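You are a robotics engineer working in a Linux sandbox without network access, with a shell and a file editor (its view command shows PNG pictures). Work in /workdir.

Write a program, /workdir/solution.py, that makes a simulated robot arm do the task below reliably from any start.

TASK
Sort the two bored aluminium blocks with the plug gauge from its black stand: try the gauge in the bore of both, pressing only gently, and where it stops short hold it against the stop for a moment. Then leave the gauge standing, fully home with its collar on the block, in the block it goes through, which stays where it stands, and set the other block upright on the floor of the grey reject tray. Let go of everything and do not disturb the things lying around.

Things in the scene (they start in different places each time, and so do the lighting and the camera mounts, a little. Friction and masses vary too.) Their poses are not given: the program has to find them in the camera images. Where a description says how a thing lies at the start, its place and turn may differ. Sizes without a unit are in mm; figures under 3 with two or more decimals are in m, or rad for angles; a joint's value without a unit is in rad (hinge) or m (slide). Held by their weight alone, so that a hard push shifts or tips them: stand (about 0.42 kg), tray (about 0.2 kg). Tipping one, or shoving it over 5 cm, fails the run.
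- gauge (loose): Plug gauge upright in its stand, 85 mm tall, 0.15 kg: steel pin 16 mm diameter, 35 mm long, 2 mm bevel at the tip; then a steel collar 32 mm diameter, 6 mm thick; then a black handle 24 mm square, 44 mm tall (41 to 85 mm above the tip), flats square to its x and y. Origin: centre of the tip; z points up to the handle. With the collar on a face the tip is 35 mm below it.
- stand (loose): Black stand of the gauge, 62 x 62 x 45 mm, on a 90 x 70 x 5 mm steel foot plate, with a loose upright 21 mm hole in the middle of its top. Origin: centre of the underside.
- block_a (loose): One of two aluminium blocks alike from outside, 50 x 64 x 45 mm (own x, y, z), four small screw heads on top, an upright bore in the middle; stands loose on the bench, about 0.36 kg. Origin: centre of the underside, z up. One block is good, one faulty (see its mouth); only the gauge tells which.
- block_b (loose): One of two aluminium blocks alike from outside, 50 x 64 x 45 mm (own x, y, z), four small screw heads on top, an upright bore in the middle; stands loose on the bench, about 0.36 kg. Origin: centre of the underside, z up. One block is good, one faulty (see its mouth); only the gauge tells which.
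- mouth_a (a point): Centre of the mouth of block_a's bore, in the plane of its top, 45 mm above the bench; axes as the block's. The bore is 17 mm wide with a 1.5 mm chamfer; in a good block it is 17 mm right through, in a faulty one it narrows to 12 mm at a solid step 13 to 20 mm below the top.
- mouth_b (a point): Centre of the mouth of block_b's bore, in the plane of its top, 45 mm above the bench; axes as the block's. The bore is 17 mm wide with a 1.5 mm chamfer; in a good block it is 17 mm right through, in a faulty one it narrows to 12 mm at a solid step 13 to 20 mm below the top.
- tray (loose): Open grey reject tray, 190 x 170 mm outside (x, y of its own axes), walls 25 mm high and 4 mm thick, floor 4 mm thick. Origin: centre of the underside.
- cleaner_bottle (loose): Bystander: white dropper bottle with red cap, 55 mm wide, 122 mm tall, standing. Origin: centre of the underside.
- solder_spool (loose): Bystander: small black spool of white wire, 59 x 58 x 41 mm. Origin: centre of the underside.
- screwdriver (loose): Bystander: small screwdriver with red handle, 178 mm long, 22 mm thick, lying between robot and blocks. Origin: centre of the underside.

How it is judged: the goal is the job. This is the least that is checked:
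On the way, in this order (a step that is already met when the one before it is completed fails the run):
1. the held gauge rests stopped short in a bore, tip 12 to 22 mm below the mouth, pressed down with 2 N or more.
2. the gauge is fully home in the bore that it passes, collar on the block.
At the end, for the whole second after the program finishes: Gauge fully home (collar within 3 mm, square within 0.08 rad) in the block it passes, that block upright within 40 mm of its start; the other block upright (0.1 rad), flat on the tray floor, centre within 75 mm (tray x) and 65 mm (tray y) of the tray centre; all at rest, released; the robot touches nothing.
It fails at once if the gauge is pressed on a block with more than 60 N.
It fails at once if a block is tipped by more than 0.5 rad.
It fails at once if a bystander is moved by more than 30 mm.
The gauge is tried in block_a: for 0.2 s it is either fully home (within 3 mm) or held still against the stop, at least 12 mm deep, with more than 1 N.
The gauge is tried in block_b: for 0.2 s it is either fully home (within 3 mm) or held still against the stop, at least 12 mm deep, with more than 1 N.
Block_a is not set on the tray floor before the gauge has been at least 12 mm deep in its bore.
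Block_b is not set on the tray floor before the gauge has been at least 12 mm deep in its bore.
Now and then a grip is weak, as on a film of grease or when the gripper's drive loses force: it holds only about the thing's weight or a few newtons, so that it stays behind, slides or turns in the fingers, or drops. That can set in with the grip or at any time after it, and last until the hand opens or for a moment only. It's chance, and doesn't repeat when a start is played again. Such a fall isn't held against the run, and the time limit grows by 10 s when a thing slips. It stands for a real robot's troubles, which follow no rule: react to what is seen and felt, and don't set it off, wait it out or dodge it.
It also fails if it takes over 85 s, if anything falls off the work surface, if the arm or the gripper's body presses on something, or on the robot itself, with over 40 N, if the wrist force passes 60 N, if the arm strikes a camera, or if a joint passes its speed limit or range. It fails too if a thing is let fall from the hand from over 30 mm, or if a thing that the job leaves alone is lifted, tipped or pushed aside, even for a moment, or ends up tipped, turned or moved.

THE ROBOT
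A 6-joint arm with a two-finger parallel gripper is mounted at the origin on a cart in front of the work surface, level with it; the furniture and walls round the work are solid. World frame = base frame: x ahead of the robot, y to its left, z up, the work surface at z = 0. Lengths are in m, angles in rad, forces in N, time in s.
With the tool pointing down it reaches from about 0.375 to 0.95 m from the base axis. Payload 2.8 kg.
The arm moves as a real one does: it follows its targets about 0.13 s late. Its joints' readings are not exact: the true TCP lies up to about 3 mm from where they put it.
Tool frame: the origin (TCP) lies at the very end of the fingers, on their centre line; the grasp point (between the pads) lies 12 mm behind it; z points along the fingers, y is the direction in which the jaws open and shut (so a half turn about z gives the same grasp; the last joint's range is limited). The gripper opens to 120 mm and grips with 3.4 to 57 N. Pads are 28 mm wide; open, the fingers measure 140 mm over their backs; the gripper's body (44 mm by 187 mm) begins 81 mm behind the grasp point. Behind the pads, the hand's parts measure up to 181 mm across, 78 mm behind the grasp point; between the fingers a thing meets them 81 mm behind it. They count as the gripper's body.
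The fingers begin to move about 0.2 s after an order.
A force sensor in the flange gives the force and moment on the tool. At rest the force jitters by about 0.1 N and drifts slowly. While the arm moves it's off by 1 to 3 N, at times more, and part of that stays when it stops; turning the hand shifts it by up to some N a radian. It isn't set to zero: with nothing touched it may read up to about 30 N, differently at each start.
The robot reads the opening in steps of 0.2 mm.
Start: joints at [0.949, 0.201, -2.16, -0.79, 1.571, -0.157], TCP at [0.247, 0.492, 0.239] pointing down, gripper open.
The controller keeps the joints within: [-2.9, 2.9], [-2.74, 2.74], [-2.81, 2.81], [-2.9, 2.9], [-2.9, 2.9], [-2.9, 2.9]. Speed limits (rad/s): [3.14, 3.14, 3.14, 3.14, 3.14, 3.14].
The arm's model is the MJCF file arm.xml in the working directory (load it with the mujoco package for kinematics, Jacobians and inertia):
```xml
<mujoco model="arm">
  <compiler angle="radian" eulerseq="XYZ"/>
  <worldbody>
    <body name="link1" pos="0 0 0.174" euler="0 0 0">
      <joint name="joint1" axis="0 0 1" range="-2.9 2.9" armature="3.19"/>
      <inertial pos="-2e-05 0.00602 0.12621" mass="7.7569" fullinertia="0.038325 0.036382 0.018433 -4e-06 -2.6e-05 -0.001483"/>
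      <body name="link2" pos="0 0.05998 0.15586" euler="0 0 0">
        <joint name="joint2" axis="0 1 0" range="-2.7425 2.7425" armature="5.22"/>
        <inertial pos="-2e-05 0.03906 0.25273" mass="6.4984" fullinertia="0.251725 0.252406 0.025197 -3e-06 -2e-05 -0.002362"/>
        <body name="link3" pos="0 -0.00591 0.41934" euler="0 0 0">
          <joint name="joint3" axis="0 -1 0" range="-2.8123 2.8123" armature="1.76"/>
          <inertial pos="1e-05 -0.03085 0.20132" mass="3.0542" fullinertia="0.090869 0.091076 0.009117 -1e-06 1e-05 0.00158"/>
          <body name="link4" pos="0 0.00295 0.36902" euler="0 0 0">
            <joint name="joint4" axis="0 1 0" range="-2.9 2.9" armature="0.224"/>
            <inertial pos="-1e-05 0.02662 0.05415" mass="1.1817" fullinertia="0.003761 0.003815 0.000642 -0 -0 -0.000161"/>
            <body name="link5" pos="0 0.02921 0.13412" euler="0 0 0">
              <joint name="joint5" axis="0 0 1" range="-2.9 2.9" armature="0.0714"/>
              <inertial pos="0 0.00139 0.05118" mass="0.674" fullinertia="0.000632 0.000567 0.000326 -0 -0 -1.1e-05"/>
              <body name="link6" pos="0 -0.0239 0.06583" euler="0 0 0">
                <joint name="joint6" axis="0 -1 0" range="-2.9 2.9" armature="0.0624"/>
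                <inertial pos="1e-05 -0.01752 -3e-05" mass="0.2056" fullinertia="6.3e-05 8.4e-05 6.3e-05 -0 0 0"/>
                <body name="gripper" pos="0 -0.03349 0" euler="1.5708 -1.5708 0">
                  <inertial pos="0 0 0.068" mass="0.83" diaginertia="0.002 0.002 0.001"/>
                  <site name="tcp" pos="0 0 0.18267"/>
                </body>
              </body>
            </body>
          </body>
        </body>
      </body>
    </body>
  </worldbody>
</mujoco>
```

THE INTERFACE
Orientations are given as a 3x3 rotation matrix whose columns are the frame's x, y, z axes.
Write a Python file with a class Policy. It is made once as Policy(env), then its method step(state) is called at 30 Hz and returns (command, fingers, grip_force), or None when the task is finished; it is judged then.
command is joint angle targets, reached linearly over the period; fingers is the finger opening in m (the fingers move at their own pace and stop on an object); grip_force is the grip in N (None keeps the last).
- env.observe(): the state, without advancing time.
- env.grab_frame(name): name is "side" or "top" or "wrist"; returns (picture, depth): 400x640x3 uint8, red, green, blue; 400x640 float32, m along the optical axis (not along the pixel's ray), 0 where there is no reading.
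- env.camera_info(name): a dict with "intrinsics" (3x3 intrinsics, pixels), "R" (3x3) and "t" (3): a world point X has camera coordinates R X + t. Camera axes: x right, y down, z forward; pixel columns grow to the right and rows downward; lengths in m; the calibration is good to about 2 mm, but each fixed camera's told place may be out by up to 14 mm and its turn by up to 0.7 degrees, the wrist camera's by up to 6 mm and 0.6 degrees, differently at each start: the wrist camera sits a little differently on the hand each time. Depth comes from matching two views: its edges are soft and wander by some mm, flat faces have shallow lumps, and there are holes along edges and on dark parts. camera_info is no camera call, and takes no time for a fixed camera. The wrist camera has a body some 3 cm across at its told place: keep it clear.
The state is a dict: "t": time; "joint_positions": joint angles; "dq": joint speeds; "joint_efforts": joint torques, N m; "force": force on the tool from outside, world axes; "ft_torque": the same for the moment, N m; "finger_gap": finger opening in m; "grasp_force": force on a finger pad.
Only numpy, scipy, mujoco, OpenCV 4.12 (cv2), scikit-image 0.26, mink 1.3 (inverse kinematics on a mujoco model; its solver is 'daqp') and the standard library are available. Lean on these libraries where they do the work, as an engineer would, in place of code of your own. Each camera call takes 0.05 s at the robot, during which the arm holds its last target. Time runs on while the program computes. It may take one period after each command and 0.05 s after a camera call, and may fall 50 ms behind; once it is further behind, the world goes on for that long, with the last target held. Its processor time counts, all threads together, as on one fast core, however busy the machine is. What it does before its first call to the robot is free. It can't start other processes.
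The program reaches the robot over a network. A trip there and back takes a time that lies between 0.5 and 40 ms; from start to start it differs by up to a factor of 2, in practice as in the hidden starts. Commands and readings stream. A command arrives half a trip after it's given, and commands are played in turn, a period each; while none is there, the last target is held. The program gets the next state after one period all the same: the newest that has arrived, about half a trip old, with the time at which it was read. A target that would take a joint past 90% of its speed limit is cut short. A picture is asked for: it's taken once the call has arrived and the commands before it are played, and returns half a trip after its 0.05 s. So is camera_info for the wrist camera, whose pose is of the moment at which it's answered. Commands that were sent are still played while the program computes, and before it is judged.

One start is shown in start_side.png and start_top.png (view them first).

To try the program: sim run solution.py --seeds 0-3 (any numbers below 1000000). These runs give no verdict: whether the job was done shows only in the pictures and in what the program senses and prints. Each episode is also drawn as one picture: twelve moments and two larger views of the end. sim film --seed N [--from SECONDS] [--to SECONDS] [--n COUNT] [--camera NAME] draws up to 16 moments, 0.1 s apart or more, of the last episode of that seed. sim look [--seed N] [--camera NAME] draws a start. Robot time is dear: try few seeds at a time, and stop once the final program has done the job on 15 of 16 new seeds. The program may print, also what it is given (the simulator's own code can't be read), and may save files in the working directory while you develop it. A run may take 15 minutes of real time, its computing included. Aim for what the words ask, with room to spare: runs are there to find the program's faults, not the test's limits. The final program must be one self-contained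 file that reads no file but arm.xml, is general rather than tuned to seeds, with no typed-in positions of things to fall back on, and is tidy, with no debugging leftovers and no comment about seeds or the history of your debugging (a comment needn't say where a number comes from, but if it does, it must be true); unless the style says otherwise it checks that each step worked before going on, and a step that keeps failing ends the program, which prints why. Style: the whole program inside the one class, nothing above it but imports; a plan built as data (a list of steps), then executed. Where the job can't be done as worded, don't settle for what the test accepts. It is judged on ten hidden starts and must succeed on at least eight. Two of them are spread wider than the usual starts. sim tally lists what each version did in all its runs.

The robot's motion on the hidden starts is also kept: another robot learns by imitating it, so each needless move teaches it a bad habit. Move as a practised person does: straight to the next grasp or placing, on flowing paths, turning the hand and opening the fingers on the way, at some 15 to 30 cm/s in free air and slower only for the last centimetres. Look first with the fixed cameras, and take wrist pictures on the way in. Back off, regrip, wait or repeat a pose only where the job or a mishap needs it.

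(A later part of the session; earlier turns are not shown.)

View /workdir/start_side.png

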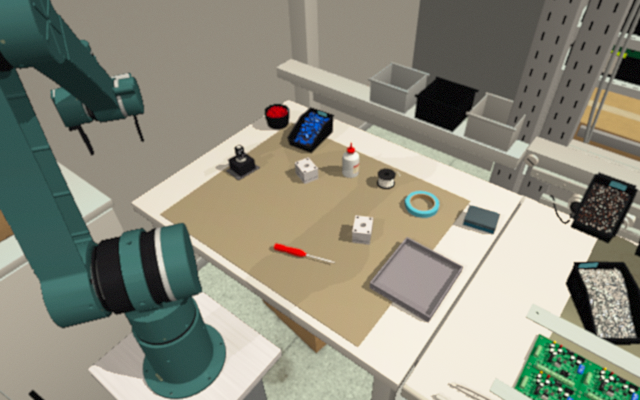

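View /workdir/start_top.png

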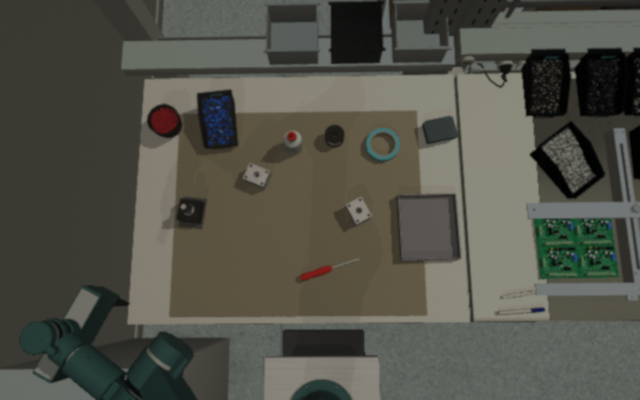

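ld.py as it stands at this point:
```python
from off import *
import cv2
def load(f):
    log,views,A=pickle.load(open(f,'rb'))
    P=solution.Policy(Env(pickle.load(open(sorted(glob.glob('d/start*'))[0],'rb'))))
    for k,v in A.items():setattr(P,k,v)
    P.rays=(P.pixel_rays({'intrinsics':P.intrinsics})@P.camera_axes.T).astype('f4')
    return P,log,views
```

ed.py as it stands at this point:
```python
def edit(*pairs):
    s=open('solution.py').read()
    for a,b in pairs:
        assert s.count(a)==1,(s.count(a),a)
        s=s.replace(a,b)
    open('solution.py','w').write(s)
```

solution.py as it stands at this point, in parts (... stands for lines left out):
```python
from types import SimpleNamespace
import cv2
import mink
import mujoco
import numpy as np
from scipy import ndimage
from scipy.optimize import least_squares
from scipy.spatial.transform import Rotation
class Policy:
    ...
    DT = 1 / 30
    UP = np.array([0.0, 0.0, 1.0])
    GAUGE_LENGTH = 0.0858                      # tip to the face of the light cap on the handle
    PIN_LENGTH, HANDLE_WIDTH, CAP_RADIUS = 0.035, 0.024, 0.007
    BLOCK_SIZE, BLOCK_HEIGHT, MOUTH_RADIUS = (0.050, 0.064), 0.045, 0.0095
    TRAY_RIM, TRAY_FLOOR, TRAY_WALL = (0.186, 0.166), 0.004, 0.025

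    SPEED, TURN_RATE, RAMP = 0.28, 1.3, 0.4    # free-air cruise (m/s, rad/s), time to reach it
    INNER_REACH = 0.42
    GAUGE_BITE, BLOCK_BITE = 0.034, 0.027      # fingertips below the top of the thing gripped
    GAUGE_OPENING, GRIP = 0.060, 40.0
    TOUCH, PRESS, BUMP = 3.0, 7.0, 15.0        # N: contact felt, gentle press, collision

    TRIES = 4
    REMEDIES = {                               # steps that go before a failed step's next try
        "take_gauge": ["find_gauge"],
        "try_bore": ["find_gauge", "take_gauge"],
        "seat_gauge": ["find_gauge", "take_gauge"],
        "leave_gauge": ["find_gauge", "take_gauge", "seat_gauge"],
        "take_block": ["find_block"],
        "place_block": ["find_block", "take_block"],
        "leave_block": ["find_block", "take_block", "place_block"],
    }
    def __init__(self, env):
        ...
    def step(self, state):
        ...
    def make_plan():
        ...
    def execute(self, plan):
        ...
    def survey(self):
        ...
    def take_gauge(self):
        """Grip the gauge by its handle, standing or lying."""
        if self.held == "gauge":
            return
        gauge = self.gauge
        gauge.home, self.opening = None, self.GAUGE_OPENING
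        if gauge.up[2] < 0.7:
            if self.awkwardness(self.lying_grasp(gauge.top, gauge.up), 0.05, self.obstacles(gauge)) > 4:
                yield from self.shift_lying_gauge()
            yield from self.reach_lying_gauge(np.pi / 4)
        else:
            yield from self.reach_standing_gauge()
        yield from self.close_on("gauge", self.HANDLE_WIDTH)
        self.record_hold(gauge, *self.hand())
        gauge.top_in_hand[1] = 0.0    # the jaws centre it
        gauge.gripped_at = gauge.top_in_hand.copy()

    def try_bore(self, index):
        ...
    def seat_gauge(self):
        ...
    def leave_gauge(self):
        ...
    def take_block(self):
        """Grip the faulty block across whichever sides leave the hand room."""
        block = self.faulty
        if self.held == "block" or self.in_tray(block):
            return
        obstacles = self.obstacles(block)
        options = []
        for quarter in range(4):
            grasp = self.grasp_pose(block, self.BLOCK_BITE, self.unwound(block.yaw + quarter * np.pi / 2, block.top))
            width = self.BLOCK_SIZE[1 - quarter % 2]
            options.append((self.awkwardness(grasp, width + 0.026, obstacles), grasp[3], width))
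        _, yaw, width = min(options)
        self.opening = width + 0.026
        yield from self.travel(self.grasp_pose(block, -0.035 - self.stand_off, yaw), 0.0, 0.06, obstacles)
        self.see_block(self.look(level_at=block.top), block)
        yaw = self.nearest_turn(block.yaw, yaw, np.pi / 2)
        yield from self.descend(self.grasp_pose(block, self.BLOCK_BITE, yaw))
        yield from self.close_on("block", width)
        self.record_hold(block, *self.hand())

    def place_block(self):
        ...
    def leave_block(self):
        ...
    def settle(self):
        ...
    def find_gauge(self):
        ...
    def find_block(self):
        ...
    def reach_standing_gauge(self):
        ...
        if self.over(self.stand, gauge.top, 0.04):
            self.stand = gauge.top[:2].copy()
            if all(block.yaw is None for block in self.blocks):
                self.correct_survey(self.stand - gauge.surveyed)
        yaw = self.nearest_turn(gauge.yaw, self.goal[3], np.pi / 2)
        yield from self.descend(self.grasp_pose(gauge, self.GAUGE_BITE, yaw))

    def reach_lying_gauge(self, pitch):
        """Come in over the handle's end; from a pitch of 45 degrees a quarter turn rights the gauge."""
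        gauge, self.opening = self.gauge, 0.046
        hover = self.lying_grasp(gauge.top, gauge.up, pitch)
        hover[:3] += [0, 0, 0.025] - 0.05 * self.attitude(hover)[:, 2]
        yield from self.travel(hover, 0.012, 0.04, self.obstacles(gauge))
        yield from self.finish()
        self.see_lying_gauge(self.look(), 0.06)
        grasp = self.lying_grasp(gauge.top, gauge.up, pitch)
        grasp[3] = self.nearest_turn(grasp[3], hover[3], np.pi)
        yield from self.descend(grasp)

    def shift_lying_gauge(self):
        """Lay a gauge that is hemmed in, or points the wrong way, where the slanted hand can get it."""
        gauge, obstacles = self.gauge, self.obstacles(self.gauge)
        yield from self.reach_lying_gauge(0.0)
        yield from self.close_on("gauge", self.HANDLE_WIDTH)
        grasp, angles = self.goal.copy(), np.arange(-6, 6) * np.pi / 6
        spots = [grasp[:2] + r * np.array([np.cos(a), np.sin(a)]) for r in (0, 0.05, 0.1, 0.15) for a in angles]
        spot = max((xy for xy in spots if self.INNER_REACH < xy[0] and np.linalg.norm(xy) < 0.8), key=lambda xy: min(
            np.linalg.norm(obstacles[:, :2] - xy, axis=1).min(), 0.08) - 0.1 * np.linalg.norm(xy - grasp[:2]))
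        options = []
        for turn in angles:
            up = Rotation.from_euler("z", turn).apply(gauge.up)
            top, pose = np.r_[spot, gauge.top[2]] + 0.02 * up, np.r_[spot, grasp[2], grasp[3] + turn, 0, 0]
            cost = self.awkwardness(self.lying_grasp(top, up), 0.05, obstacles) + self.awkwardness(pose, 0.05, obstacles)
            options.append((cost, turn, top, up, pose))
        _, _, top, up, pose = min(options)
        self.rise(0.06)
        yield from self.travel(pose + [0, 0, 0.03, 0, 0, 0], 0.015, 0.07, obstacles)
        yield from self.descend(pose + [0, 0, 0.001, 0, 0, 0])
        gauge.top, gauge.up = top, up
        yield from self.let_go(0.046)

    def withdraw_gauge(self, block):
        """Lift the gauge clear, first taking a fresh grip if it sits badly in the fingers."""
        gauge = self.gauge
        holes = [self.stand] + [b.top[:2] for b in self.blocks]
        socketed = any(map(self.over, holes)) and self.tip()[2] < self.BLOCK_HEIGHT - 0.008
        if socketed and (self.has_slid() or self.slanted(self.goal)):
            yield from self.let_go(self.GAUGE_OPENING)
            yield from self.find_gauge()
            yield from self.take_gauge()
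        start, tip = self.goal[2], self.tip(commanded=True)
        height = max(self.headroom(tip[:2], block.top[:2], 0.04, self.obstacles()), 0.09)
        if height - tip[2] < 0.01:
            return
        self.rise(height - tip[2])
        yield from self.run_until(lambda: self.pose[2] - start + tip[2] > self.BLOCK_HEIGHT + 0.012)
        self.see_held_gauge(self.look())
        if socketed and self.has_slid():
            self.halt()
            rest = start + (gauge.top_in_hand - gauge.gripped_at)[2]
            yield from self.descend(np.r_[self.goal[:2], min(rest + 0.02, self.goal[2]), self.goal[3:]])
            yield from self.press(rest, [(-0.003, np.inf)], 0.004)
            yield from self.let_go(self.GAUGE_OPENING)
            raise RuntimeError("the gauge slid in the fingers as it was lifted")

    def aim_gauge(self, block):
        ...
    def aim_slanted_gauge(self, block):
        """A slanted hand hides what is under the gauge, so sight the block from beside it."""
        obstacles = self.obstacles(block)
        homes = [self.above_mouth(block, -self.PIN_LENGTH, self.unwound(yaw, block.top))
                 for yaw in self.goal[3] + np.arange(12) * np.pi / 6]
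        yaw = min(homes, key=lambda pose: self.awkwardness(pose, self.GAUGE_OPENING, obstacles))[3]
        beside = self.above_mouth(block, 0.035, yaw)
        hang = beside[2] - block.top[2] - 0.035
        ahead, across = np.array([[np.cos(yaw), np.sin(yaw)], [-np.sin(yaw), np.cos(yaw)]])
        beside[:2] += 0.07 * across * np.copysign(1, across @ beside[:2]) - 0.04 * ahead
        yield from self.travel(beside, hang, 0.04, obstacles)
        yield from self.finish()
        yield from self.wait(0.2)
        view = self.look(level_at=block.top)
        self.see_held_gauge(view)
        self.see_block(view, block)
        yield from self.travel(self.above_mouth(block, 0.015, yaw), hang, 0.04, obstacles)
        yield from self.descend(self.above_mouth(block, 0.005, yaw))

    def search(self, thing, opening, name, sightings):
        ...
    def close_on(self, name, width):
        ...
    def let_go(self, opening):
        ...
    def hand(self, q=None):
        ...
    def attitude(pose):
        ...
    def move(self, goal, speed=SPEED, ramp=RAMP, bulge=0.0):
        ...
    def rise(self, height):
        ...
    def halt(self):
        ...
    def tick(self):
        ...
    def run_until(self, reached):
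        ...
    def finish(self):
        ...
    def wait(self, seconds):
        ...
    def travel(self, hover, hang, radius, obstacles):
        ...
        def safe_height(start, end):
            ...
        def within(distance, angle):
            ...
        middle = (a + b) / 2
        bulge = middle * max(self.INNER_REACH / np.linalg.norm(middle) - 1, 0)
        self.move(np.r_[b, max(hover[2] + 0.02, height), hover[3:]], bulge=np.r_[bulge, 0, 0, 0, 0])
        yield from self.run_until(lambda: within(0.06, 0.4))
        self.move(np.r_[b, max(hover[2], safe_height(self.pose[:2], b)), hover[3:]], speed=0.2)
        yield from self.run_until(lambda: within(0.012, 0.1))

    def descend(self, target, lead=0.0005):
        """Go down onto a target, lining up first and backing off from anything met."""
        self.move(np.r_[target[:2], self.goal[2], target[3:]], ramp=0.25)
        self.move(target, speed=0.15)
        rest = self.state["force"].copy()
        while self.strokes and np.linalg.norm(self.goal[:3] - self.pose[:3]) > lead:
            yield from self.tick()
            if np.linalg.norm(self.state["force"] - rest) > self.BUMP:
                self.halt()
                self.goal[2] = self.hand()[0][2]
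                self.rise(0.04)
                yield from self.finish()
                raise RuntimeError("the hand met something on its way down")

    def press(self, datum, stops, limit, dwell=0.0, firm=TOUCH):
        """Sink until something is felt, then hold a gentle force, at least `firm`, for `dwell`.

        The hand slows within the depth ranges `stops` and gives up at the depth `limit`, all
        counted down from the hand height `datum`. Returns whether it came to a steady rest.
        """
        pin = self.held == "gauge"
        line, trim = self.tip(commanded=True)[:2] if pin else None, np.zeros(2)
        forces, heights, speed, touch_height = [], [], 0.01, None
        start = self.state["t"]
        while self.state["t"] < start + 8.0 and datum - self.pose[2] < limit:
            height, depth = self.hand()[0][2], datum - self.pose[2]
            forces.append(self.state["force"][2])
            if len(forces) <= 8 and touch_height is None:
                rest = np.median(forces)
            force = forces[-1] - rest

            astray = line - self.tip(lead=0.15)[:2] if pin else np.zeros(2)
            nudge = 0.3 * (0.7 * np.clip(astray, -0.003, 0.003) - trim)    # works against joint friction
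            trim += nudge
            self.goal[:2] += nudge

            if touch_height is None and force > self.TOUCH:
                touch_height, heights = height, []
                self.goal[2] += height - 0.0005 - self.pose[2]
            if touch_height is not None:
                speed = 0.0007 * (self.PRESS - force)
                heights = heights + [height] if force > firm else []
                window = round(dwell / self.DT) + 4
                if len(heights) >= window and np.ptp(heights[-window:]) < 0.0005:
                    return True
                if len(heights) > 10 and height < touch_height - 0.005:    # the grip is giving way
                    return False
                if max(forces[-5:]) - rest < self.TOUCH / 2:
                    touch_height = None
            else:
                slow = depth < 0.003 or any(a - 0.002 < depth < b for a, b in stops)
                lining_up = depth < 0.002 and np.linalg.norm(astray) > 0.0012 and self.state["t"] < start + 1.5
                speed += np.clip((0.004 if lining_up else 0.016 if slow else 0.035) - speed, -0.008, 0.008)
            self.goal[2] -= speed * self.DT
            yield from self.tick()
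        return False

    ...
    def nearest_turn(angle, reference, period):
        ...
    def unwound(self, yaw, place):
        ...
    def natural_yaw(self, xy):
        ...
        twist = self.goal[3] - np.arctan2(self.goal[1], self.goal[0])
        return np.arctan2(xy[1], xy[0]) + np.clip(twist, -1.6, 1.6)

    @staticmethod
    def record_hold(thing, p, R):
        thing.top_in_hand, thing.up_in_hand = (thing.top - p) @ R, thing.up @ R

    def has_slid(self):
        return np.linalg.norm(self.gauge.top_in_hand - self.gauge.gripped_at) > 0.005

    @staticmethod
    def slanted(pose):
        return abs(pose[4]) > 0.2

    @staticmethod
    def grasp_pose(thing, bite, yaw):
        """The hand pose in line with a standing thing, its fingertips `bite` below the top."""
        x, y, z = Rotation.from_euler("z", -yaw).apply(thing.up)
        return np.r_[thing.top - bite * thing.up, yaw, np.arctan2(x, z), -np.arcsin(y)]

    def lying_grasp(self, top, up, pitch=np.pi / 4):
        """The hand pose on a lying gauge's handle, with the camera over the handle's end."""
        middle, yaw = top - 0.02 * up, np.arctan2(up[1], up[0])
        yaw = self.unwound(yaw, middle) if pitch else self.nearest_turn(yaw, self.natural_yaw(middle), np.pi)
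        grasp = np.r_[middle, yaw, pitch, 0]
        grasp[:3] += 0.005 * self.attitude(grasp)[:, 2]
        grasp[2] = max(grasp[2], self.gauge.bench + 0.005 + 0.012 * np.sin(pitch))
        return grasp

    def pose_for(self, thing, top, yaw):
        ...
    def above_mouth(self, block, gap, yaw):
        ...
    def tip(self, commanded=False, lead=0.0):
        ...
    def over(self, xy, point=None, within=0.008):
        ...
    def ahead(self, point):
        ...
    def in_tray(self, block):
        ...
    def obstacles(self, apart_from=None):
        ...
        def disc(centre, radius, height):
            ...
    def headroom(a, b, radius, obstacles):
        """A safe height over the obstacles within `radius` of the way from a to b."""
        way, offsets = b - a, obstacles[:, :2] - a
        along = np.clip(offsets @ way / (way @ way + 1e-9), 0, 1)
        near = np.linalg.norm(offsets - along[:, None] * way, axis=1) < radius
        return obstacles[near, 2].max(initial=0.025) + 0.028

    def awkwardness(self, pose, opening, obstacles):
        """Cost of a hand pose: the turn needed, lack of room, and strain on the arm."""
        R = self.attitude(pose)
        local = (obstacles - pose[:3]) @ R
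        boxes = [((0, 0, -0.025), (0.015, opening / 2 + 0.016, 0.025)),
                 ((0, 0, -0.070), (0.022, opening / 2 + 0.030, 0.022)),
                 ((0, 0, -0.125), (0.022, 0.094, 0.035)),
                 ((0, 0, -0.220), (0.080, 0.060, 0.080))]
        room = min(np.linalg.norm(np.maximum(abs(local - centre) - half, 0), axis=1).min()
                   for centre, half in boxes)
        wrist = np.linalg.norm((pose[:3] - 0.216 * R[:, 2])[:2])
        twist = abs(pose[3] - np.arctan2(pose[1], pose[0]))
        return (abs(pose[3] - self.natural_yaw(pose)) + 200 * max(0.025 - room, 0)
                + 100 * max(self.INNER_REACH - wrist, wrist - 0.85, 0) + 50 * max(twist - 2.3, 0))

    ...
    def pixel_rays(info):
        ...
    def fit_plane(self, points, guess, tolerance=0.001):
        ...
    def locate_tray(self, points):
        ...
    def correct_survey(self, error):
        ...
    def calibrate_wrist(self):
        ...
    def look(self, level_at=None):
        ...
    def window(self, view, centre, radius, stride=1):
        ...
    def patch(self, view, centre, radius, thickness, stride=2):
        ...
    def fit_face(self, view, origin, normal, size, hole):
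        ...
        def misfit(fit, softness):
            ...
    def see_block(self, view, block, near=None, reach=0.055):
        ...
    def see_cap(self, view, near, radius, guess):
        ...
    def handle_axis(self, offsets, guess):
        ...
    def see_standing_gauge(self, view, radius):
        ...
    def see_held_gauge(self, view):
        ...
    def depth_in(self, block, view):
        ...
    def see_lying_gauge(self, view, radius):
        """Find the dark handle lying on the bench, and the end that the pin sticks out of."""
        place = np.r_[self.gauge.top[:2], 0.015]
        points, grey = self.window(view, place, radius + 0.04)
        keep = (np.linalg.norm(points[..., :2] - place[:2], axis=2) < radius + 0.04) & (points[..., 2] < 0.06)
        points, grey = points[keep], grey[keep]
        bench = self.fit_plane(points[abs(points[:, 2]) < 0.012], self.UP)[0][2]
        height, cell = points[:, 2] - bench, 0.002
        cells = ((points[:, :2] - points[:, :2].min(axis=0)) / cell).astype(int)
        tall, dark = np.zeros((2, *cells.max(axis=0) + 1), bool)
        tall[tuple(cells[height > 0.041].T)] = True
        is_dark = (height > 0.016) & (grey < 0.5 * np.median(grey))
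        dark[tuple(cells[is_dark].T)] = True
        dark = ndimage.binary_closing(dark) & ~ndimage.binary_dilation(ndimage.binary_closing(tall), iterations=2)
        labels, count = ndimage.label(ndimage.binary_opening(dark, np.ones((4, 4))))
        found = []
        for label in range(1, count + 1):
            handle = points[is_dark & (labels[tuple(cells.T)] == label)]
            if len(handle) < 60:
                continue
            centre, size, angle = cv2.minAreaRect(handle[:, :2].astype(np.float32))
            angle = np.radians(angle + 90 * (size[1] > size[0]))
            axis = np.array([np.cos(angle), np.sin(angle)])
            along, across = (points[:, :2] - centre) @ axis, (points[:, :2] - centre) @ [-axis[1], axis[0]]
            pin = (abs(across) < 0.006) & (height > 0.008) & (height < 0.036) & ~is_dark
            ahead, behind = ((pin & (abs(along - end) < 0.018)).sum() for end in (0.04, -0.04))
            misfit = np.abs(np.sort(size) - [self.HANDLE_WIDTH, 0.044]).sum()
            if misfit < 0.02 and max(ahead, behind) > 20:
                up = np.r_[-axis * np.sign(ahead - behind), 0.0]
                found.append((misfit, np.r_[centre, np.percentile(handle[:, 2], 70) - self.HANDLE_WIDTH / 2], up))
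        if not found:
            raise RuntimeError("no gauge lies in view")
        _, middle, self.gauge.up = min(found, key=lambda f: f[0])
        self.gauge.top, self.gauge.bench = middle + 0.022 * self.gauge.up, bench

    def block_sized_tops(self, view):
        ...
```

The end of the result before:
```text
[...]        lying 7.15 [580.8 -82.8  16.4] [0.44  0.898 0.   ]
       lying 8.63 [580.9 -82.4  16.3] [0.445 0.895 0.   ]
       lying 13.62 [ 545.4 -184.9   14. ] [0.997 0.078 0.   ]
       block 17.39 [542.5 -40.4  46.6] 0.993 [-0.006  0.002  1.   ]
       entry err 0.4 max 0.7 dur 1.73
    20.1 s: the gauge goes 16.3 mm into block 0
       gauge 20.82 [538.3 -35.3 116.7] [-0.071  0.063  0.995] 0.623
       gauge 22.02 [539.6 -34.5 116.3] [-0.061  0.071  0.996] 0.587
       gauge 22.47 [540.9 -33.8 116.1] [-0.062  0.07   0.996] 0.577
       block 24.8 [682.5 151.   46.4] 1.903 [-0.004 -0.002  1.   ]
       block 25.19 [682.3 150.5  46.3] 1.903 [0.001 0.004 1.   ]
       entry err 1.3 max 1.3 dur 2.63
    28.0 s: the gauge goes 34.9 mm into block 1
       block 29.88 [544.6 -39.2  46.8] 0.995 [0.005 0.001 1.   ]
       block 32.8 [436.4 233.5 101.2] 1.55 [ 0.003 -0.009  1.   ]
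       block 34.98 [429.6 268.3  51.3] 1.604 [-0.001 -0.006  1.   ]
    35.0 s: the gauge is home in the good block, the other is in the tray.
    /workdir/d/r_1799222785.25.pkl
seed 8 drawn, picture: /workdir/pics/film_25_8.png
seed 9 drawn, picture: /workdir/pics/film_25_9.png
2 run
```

```bash
cd /workdir; python - <<'E'
from ld import *
P,log,views=load('d/r_1799222576.72.pkl')
for l in log[::5]:
    if 29<l[0]['t']<42.5:
        p,R=P.hand(l[0]['joint_positions']);print(round(l[0]['t'],2),(p*1e3).round(1),(l[1]*1e3).round(1),l[0]['force'].round(1),round(l[0]['finger_gap'],4),round(l[0]['grasp_force'],1))
P,log,views=load('d/r_1799222782.19.pkl');I=[]
for t,v,n in views:
    if 4.5<t<9:I.append((255*(v.grey/255)**.7).astype('u1'))
cv2.imwrite('m.png',np.vstack([np.hstack(I[:2]),np.hstack(I[2:4])]))
E
```

View /workdir/m.png

```text
29.02 [615.6  11.5 101.2] [ 616.8   11.6   99.5 1479.6    3.5   -0.6] [-6.3 12.6 -0.1] 0.0239 25.5
29.19 [615.6  11.4  98.7] [ 616.8   11.7   97.6 1479.6    3.5   -0.6] [-6.3 11.8  0.1] 0.0239 25.5
29.36 [615.9  11.4  97. ] [ 616.4   11.7   95.  1479.6    3.5   -0.6] [-6.2 12.9  0.2] 0.0239 25.5
29.52 [616.2  11.4  94.5] [ 616.2   11.6   90.2 1479.6    3.5   -0.6] [-6.3 12.4  0.4] 0.0239 25.5
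29.69 [616.3  11.4  89.6] [ 616.2   11.7   85.2 1479.6    3.5   -0.6] [-6.6 11.3  0.2] 0.0239 25.5
29.86 [616.   11.4  84.7] [ 616.4   11.7   82.5 1479.6    3.5   -0.6] [-6.8 12.2  0.4] 0.0239 25.5
30.02 [616.2  11.4  82.1] [ 615.9   11.6   81.6 1479.6    3.5   -0.6] [-7.4 12.6  3.6] 0.0239 25.5
30.19 [616.7  11.5  81.8] [ 615.7   11.5   81.1 1479.6    3.5   -0.6] [-6.7 12.4  2.6] 0.0239 25.5
30.36 [616.7  11.5  81.8] [ 615.8   11.6   80.6 1479.6    3.5   -0.6] [-6.8 12.   2.7] 0.0239 25.5
30.52 [617.   11.5  81.6] [ 615.5   11.6   80.1 1479.6    3.5   -0.6] [-8.  12.1  4.3] 0.0239 25.5
30.69 [616.8  11.5  81.1] [ 615.7   11.4   79.8 1479.6    3.5   -0.6] [-6.3 12.2  3.6] 0.0239 25.5
30.86 [616.7  11.7  80.5] [ 615.9   11.4   79.4 1479.6    3.5   -0.6] [-5.4 12.1  3.9] 0.0239 25.5
31.02 [616.4  11.7  79.7] [ 616.2   11.4   79.1 1479.6    3.5   -0.6] [-5.8 12.4  4.2] 0.0239 25.5
31.19 [616.2  11.7  79.1] [ 616.3   11.4   78.7 1479.6    3.5   -0.6] [-5.4 12.2  4.2] 0.0239 25.5
31.36 [616.   11.8  78.5] [ 616.5   11.4   78.4 1479.6    3.5   -0.6] [-5.3 12.1  3.8] 0.0239 25.5
31.52 [615.9  11.8  78. ] [ 616.5   11.4   78.  1479.6    3.5   -0.6] [-6.1 11.8  4.2] 0.0239 25.5
31.69 [615.9  11.8  77.6] [ 616.5   11.4   77.6 1479.6    3.5   -0.6] [-5.4 12.3  3.6] 0.0239 25.5
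31.86 [615.9  11.8  77.2] [ 616.5   11.3   77.3 1479.6    3.5   -0.6] [-5.3 12.1  3.8] 0.0239 25.5
32.02 [615.9  11.8  76.8] [ 616.6   11.3   76.9 1479.6    3.5   -0.6] [-5.3 11.9  3.7] 0.0239 25.5
32.19 [615.8  11.8  76.4] [ 616.7   11.3   76.5 1479.6    3.5   -0.6] [-5.5 12.2  4.2] 0.0239 25.5
32.36 [615.7  11.8  75.9] [ 616.7   11.3   76.2 1479.6    3.5   -0.6] [-5.2 11.9  4.2] 0.0239 25.5
32.52 [615.6  11.8  75.5] [ 616.7   11.3   75.9 1479.6    3.5   -0.6] [-4.9 12.3  4.2] 0.0239 25.5
32.69 [615.8  11.8  75.2] [ 616.6   11.3   75.5 1479.6    3.5   -0.6] [-6.5 12.2  3.9] 0.0239 25.5
32.86 [615.8  11.8  74.9] [ 616.5   11.4   75.2 1479.6    3.5   -0.6] [-7.1 12.7  4.2] 0.0239 25.5
33.02 [616.   11.8  74.8] [ 616.3   11.3   74.8 1479.6    3.5   -0.6] [-7.2 12.6  4.1] 0.0239 25.5
33.19 [616.3  11.8  74.7] [ 616.1   11.4   74.5 1479.6    3.5   -0.6] [-7.3 12.7  3.8] 0.0239 25.5
33.36 [616.4  11.7  74.5] [ 616.1   11.4   74.1 1479.6    3.5   -0.6] [-7.2 12.   4. ] 0.0239 25.5
33.52 [616.4  11.7  74.2] [ 616.1   11.4   73.7 1479.6    3.5   -0.6] [-7.1 12.1  4.4] 0.0239 25.5
33.69 [616.4  11.7  73.9] [ 616.1   11.4   73.4 1479.6    3.5   -0.6] [-7.5 12.2  4.3] 0.0239 25.5
33.86 [616.4  11.7  73.6] [ 616.1   11.4   73.1 1479.6    3.5   -0.6] [-7.3 12.   4.5] 0.0239 25.5
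34.02 [616.4  11.7  73.2] [ 616.1   11.5   72.8 1479.6    3.5   -0.6] [-6.8 12.5  4.4] 0.0239 25.5
34.19 [616.4  11.6  72.9] [ 616.1   11.5   72.5 1479.6    3.5   -0.6] [-6.8 12.4  4.3] 0.0239 25.5
34.36 [616.3  11.6  72.6] [ 616.1   11.5   72.2 1479.6    3.5   -0.6] [-6.6 12.2  4.6] 0.0239 25.5
34.52 [616.3  11.6  72.3] [ 616.1   11.5   71.9 1479.6    3.5   -0.6] [-6.2 12.3  4.1] 0.0239 25.5
34.69 [616.3  11.6  72. ] [ 616.1   11.5   71.5 1479.6    3.5   -0.6] [-6.5 12.4  4.2] 0.0239 25.5
34.86 [616.3  11.6  71.6] [ 616.1   11.5   71.2 1479.6    3.5   -0.6] [-7.2 12.5  4.1] 0.0239 25.5
35.02 [616.3  11.6  71.2] [ 616.2   11.5   70.8 1479.6    3.5   -0.6] [-7.  11.8  4. ] 0.0239 25.5
35.19 [616.3  11.6  70.8] [ 616.2   11.5   70.4 1479.6    3.5   -0.6] [-6.7 12.2  4.2] 0.0239 25.5
35.36 [616.3  11.6  70.5] [ 616.2   11.5   70.1 1479.6    3.5   -0.6] [-6.4 12.3  4.1] 0.0239 40.0
35.52 [616.4  11.6  70.4] [ 616.    11.5   69.9 1479.6    3.5   -0.6] [-8.  12.8  6.4] 0.0239 40.0
35.69 [616.5  11.6  70.4] [ 616.    11.5   69.9 1479.6    3.5   -0.6] [-8.4 12.5  7. ] 0.0239 40.0
35.91 [616.5  11.6  70.4] [ 616.    11.5   70.4 1479.6    3.5   -0.6] [-8.5 12.3  7.1] 0.0239 40.0
36.08 [615.5  11.7  69.4] [ 616.    11.5   70.4 1479.6    3.5   -0.6] [-7.4 12.4  1.2] 0.0415 0.0
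36.24 [615.7  11.7  69.5] [ 616.    11.5   70.4 1479.6    3.5   -0.6] [-6.6 12.4  1.5] 0.0594 0.0
36.41 [615.8  11.7  69.6] [ 616.    11.5   70.4 1479.6    3.5   -0.6] [-6.2 11.9  0.7] 0.06 0.0
36.58 [615.9  11.2  69.7] [ 616.    11.5   70.4 1479.6    3.5   -0.6] [-6.3 12.4  1.4] 0.06 0.0
36.74 [616.   11.2  69.8] [ 616.    11.5   70.4 1479.6    3.5   -0.6] [-6.  12.3  1.4] 0.06 0.0
36.97 [616.   11.1  69.8] [ 615.9   11.4   70.7 1480.7   -0.4   -3.2] [-6.3 12.4  1.2] 0.06 0.0
37.13 [617.1  10.9  71. ] [ 613.7    9.3   76.  1497.7  -61.1  -44.2] [-5.7 12.3  2. ] 0.06 0.0
37.3 [613.1   7.7  74.5] [ 613.3    8.9   81.8 1500.8  -72.   -51.6] [-6.6 11.5  1.1] 0.06 0.0
37.47 [614.2   8.2  81.9] [ 613.3    8.9   82.3 1500.8  -72.   -51.6] [-6.3 12.1  2.2] 0.06 0.0
37.63 [613.6   8.6  82.3] [ 613.3    8.9   82.3 1500.8  -72.   -51.6] [-6.7 12.4  1.8] 0.0423 0.0
37.8 [613.4   8.6  82.2] [ 613.3    9.    81.7 1500.8  -72.   -51.6] [-6.2 12.2  1.5] 0.0239 40.0
37.97 [613.4   8.6  82.3] [ 613.1    9.1   79.1 1500.8  -72.   -51.6] [-6.6 12.1  1. ] 0.0239 40.0
38.13 [614.4   8.7  82.5] [ 612.     9.1   76.4 1500.8  -72.   -51.6] [-6.9 12.9  1. ] 0.0239 40.0
38.3 [614.9   8.8  81.9] [ 611.8    9.1   81.4 1500.8  -72.   -51.6] [-5.7 11.9  7.3] 0.0239 40.0
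38.47 [613.8   8.9  80.8] [ 613.3    8.8   81.1 1500.8  -72.   -51.6] [-5.4 12.2  2.7] 0.0239 11.0
38.63 [611.9   9.1  79.2] [ 614.7    8.6   80.5 1500.8  -72.   -51.6] [-5.4 12.1  3.3] 0.0239 9.6
38.8 [611.6   9.2  78.6] [ 614.5    8.7   79.8 1500.8  -72.   -51.6] [-7.4 12.4  2.2] 0.0239 9.6
38.97 [612.4   9.1  78.9] [ 613.9    8.8   78.8 1500.8  -72.   -51.6] [-7.3 12.8  1.3] 0.0239 9.6
39.13 [612.8   9.   79.1] [ 613.5    8.8   75.8 1500.8  -72.   -51.6] [-7.4 12.9  0.8] 0.0239 9.6
39.3 [614.4   8.8  77.5] [ 612.1    9.    70.1 1500.8  -72.   -51.6] [-7.2 12.9  2.8] 0.0239 9.6
39.47 [615.8   8.7  73.2] [ 611.7    9.1   73.  1500.8  -72.   -51.6] [-9.4 12.7 13.6] 0.0239 40.0
39.63 [616.1   8.7  73.4] [ 611.4    9.1   73.3 1500.8  -72.   -51.6] [-5.7 12.4  5.7] 0.0239 40.0
39.8 [615.2   8.7  73.5] [ 612.2    9.    72.9 1500.8  -72.   -51.6] [-4.7 12.   4.7] 0.0239 40.0
39.97 [614.3   8.9  73.4] [ 612.6    8.9   72.6 1500.8  -72.   -51.6] [-4.2 12.3  6.3] 0.0239 40.0
40.13 [614.1   8.9  73.4] [ 612.7    8.9   72.4 1500.8  -72.   -51.6] [-4.1 11.9  6.8] 0.0239 40.0
40.3 [614.1   8.9  73.4] [ 612.6    8.9   72.3 1500.8  -72.   -51.6] [-4.4 12.1  7.1] 0.0239 40.0
40.52 [614.1   8.9  73.4] [ 612.6    8.9   72.8 1500.8  -72.   -51.6] [-4.3 12.2  6.9] 0.0239 40.0
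40.68 [610.    9.5  70.1] [ 612.6    8.9   72.8 1500.8  -72.   -51.6] [-7.  12.2  1. ] 0.0415 0.0
40.85 [610.3   9.5  70.8] [ 612.6    8.9   72.8 1500.8  -72.   -51.6] [-6.4 13.   1.2] 0.0594 0.0
41.02 [610.6   9.4  71.3] [ 612.6    8.9   72.8 1500.8  -72.   -51.6] [-6.3 12.5  1.4] 0.06 0.0
41.23 [610.6   9.2  71.4] [ 612.9    8.9   74.2 1499.5  -73.6  -51.7] [-5.9 12.4  1.4] 0.06 0.0
41.4 [610.9   9.2  73.4] [ 613.6    9.1   79.5 1496.7  -77.   -51.8] [-6.5 12.   1.6] 0.06 0.0
41.57 [611.6   9.6  78.9] [ 613.6    9.1   82.2 1496.7  -77.   -51.8] [-6.6 13.   2.1] 0.06 0.0
41.73 [611.9   9.2  81.3] [ 613.6    9.1   82.2 1496.7  -77.   -51.8] [-6.2 12.5  1.6] 0.06 0.0
41.9 [612.    9.2  81.3] [ 613.6    9.1   82.2 1496.7  -77.   -51.8] [-8.  12.   3.9] 0.0244 2.8
42.07 [612.4   9.1  81.4] [ 613.6    9.1   83.7 1496.7  -77.   -51.8] [-7.  12.8  0.2] 0.0241 39.4
42.23 [612.2   9.2  83.9] [ 613.6    9.1  104.  1496.7  -77.   -51.8] [-6.2 12.1 -1.2] 0.0241 39.4
42.46 [614.5   8.8 112.6] [ 614.5    5.8  133.3 1491.5  -75.1  -49.6] [-5.5 11.6  0.3] 0.0241 39.4
```

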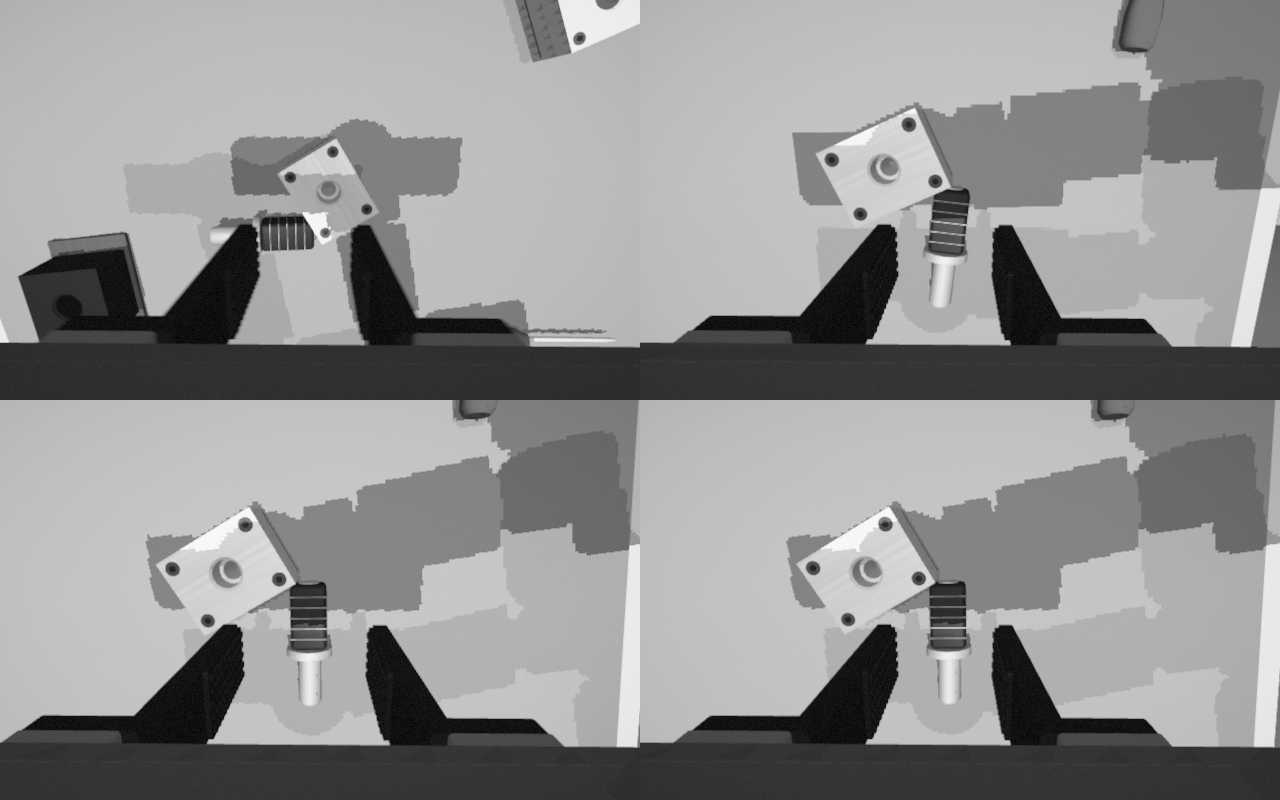

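```bash
cd /workdir; python - <<'E'
from ed import edit
s=open('solution.py').read()
def between(a,b):
    i=s.index(a);return s[i:s.index(b,i)]
edit(
("3.0, 7.0, 15.0 ","3.0, 7.0, 12.0 "),
("""            if self.awkwardness(self.lying_grasp(gauge.top, gauge.up), 0.05, self.obstacles(gauge)) > 4:
                yield from self.shift_lying_gauge()
            yield from self.reach_lying_gauge(np.pi / 4)
""","""            grasp = self.lying_grasp(gauge.top, gauge.up)
            if self.stand_off or self.awkwardness(grasp, 0.04, self.obstacles(gauge)) > 2:
                yield from self.shift_lying_gauge()
            yield from self.reach_lying_gauge(self.SLANT, *self.ON_HANDLE)
"""),
("""    GAUGE_OPENING, GRIP = 0.060, 40.0
""","""    GAUGE_OPENING, GRIP = 0.060, 40.0
    SLANT = np.pi / 4                          # from this pitch a quarter turn rights a lying gauge
    ON_HANDLE, ON_COLLAR = (0.020, 0.024), (0.047, 0.032)    # lying grips: distance from cap, width
"""),
(between("    def reach_lying_gauge","        grasp, angles = self.goal"),
'''    def reach_lying_gauge(self, pitch, along, width):
        gauge, self.opening = self.gauge, width + 0.016
        expected = gauge.up
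        hover = self.lying_grasp(gauge.top, gauge.up, pitch, along)
        hover[:3] += [0, 0, 0.025] - 0.05 * self.attitude(hover)[:, 2]
        yield from self.travel(hover, 0.012, 0.04, self.obstacles(gauge))
        yield from self.finish()
        self.see_lying_gauge(self.look(), 0.06)
        if gauge.up @ expected < 0.8:
            raise RuntimeError("the gauge does not lie as it seemed to")
        grasp = self.lying_grasp(gauge.top, gauge.up, pitch, along)
        grasp[3] = self.nearest_turn(grasp[3], hover[3], np.pi)
        yield from self.descend(grasp, speed=0.06)

    def shift_lying_gauge(self):
        """Lay a gauge that is hemmed in, or points the wrong way, where the slanted hand can get it."""
        gauge, obstacles = self.gauge, self.obstacles(self.gauge)
        along, width = min((self.ON_HANDLE, self.ON_COLLAR), key=lambda grip: self.awkwardness(
            self.lying_grasp(gauge.top, gauge.up, 0.0, grip[0]), grip[1] + 0.016, obstacles))
        yield from self.reach_lying_gauge(0.0, along, width)
        yield from self.close_on("gauge", width)
'''),
("""            top, pose = np.r_[spot, gauge.top[2]] + 0.02 * up, np.r_[spot, grasp[2], grasp[3] + turn, 0, 0]
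            cost = self.awkwardness(self.lying_grasp(top, up), 0.05, obstacles) + self.awkwardness(pose, 0.05, obstacles)
            options.append((cost, turn, top, up, pose))
""","""            top, pose = np.r_[spot, gauge.top[2]] + along * up, np.r_[spot, grasp[2], grasp[3] + turn, 0, 0]
            poses = (pose, self.lying_grasp(top, up))
            cost = sum(self.awkwardness(p, 0.05, obstacles) + self.turn_needed(p) for p in poses)
            options.append((cost, turn, top, up, pose))
"""),
("""        yield from self.descend(pose + [0, 0, 0.001, 0, 0, 0])
        gauge.top, gauge.up = top, up
        yield from self.let_go(0.046)
""","""        yield from self.descend(pose + [0, 0, 0.001, 0, 0, 0], speed=0.06)
        gauge.top, gauge.up = top, up
        yield from self.let_go(width + 0.016)
"""),
("""    def lying_grasp(self, top, up, pitch=np.pi / 4):
        \"\"\"The hand pose on a lying gauge's handle, with the camera over the handle's end.\"\"\"
        middle, yaw = top - 0.02 * up,""","""    def lying_grasp(self, top, up, pitch=SLANT, along=ON_HANDLE[0]):
        \"\"\"The hand pose on a lying gauge; a slanted hand leans over the handle's end.\"\"\"
        middle, yaw = top - along * up,"""),
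("def descend(self, target, lead=0.0005):","def descend(self, target, speed=0.13, lead=0.0005):"),
("self.move(target, speed=0.15)","self.move(target, speed)"),
("options.append((self.awkwardness(grasp, width + 0.026, obstacles), grasp[3], width))",
 "cost = self.awkwardness(grasp, width + 0.026, obstacles) + self.turn_needed(grasp)\n            options.append((cost, grasp[3], width))"),
("key=lambda pose: self.awkwardness(pose, self.GAUGE_OPENING, obstacles))[3]",
 "key=lambda pose: self.awkwardness(pose, self.GAUGE_OPENING, obstacles)\n                  + self.turn_needed(pose))[3]"),
("""    def awkwardness(self, pose, opening, obstacles):
        \"\"\"Cost of a hand pose: the turn needed, lack of room, and strain on the arm.\"\"\"
""","""    def turn_needed(self, pose):
        return abs(pose[3] - self.natural_yaw(pose))

    def awkwardness(self, pose, opening, obstacles):
        \"\"\"Cost of a hand pose, in radians of turn worth making to avoid it: lack of room or reach.\"\"\"
"""),
("""        return (abs(pose[3] - self.natural_yaw(pose)) + 200 * max(0.025 - room, 0)
                + 100 * max(self.INNER_REACH - wrist, wrist - 0.85, 0) + 50 * max(twist - 2.3, 0))
""","""        return (200 * max(0.025 - room, 0) + 100 * max(self.INNER_REACH - wrist, wrist - 0.85, 0)
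                + 50 * max(twist - 2.3, 0))
"""),
("if len(heights) > 10 and height < touch_height - 0.005:","if height < touch_height - 0.004 and min(forces[-5:]) - rest > self.TOUCH / 2:"),
("    # the grip is giving way\n                    return False","\n                    return False    # the grip is giving way"),
("""    def has_slid(self):
        return np.linalg.norm(self.gauge.top_in_hand - self.gauge.gripped_at) > 0.005
""","""    def grip_is_poor(self):
        slid = np.linalg.norm(self.gauge.top_in_hand - self.gauge.gripped_at)
        return slid > 0.004 or self.state["grasp_force"] < 0.7 * self.GRIP
"""),
("(self.has_slid() or","(self.grip_is_poor() or"),("socketed and self.has_slid():","socketed and self.grip_is_poor():"),
("the gauge slid in the fingers as it was lifted","the grip on the gauge gave as it was lifted"),
("""        dark = ndimage.binary_closing(dark) & ~ndimage.binary_dilation(ndimage.binary_closing(tall), iterations=2)
""","""        tall = ndimage.binary_dilation(ndimage.binary_closing(tall), iterations=2)
        dark = ndimage.binary_closing(dark) & ~tall
        is_steel = (height > 0.008) & ~is_dark & ~tall[tuple(cells.T)]
"""),
("pin = (abs(across) < 0.006) & (height > 0.008) & (height < 0.036) & ~is_dark","pin = is_steel & (abs(across) < 0.006)"),
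)
E
python - <<'E'
from ld import *
from types import SimpleNamespace as NS
for f in sorted(glob.glob('d/r_*')):
  P,log,views=load(f)
  for t,v,n in views:
    if n=='search' and t<9.5 or n=='reach_lying_gauge':
        P.gauge.top=v.p.copy()
        try:P.see_lying_gauge(v,.25);print(round(t,2),n,P.gauge.top,P.gauge.up)
        except RuntimeError as e:print(t,n,e)
E
rm d/r_*; F='grep -v -e "  held" -e "  block" -e "  gauge"'
for p in "gstay 10" "gstay2 11" "bstay 12" "gdrop 8"; do set -- $p; sim run i_$1.py --seeds $2 | eval $F; done
```

```text
7.22 search [ 0.6194 -0.1215  0.0148] [0.2767 0.961  0.    ]
8.76 reach_lying_gauge [ 0.6193 -0.1307  0.0159] [0.3183 0.948  0.    ]
13.52 reach_lying_gauge [ 0.5075 -0.1272  0.016 ] [-0.223   0.9748  0.    ]
4.83 search [0.4837 0.1637 0.0141] [0.0946 0.9955 0.    ]
6.41 reach_lying_gauge [0.4797 0.1241 0.0147] [-0.1296 -0.9916  0.    ]
8.43 search [0.4813 0.1243 0.0147] [-0.0993 -0.9951  0.    ]
8.98 reach_lying_gauge [0.4798 0.1245 0.0147] [-0.1471 -0.9891  0.    ]
11.6 reach_lying_gauge [0.4795 0.1242 0.0147] [-0.1437 -0.9896  0.    ]
16.48 reach_lying_gauge [ 0.4782 -0.0265  0.0152] [-0.145  -0.9894  0.    ]
7.15 search [ 0.581  -0.0828  0.0164] [0.4397 0.8982 0.    ]
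8.63 reach_lying_gauge [ 0.5808 -0.0823  0.0163] [0.4425 0.8968 0.    ]
13.62 reach_lying_gauge [ 0.5452 -0.185   0.014 ] [0.9976 0.0692 0.    ]
seed 10: ran (29.42 s, 0.07 s of it while the program computed)
  peaks (forces smoothed over 0.04 s; joint_speed as a share of its limit): {'wrist_N': 6.06, 'joint_speed': 0.36}
  printed:
    INJECT gstay 4.8917
       entry err 0.7 max 1.7 dur 2.67
       entry err 1.5 max 1.6 dur 2.77
       entry err 0.5 max 1.5 dur 1.77
    /workdir/d/r_1799222976.31.pkl
seed 10 drawn, picture: /workdir/pics/film_26_10.png
1 run
seed 11: ran (29.62 s, 0.1 s of it while the program computed)
  peaks (forces smoothed over 0.04 s; joint_speed as a share of its limit): {'wrist_N': 6.4, 'joint_speed': 0.35}
  printed:
       entry err 2.2 max 2.2 dur 3.0
    INJECT gstay2 10.3
       entry err 1.5 max 2.6 dur 2.33
       entry err 0.6 max 1.8 dur 2.3
    /workdir/d/r_1799223120.02.pkl
seed 11 drawn, picture: /workdir/pics/film_27_11.png
1 run
seed 12: ran (30.56 s, 0.1 s of it while the program computed)
  peaks (forces smoothed over 0.04 s; joint_speed as a share of its limit): {'wrist_N': 7.13, 'joint_speed': 0.4}
  printed:
       entry err 0.5 max 1.5 dur 3.0
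       entry err 0.6 max 0.9 dur 1.87
       entry err 0.7 max 1.2 dur 1.83
    INJECT bstay 19.1417
    /workdir/d/r_1799223285.11.pkl
seed 12 drawn, picture: /workdir/pics/film_28_12.png
1 run
seed 8: ran (38.95 s, 0.12 s of it while the program computed)
  peaks (forces smoothed over 0.04 s; joint_speed as a share of its limit): {'wrist_N': 6.65, 'joint_speed': 0.51}
  printed:
    INJECT gdrop 3.6917
       lying 4.77 [477.6 163.7  15.2] [0.021 1.    0.   ]
       lying 6.38 [476.2 121.5  15.4] [-0.07  -0.998  0.   ]
       lying 7.23 [476.8 121.3  15.5] [-0.039 -0.999  0.   ]
       lying 7.83 [477.  122.3  15.3] [-0.034 -0.999  0.   ]
       lying 14.04 [458.4 149.3  15.1] [ 0.445 -0.895  0.   ]
       entry err 1.8 max 1.8 dur 2.1
       entry err 1.7 max 2.2 dur 3.5
    /workdir/d/r_1799223496.07.pkl
seed 8 drawn, picture: /workdir/pics/film_29_8.png
1 run
```

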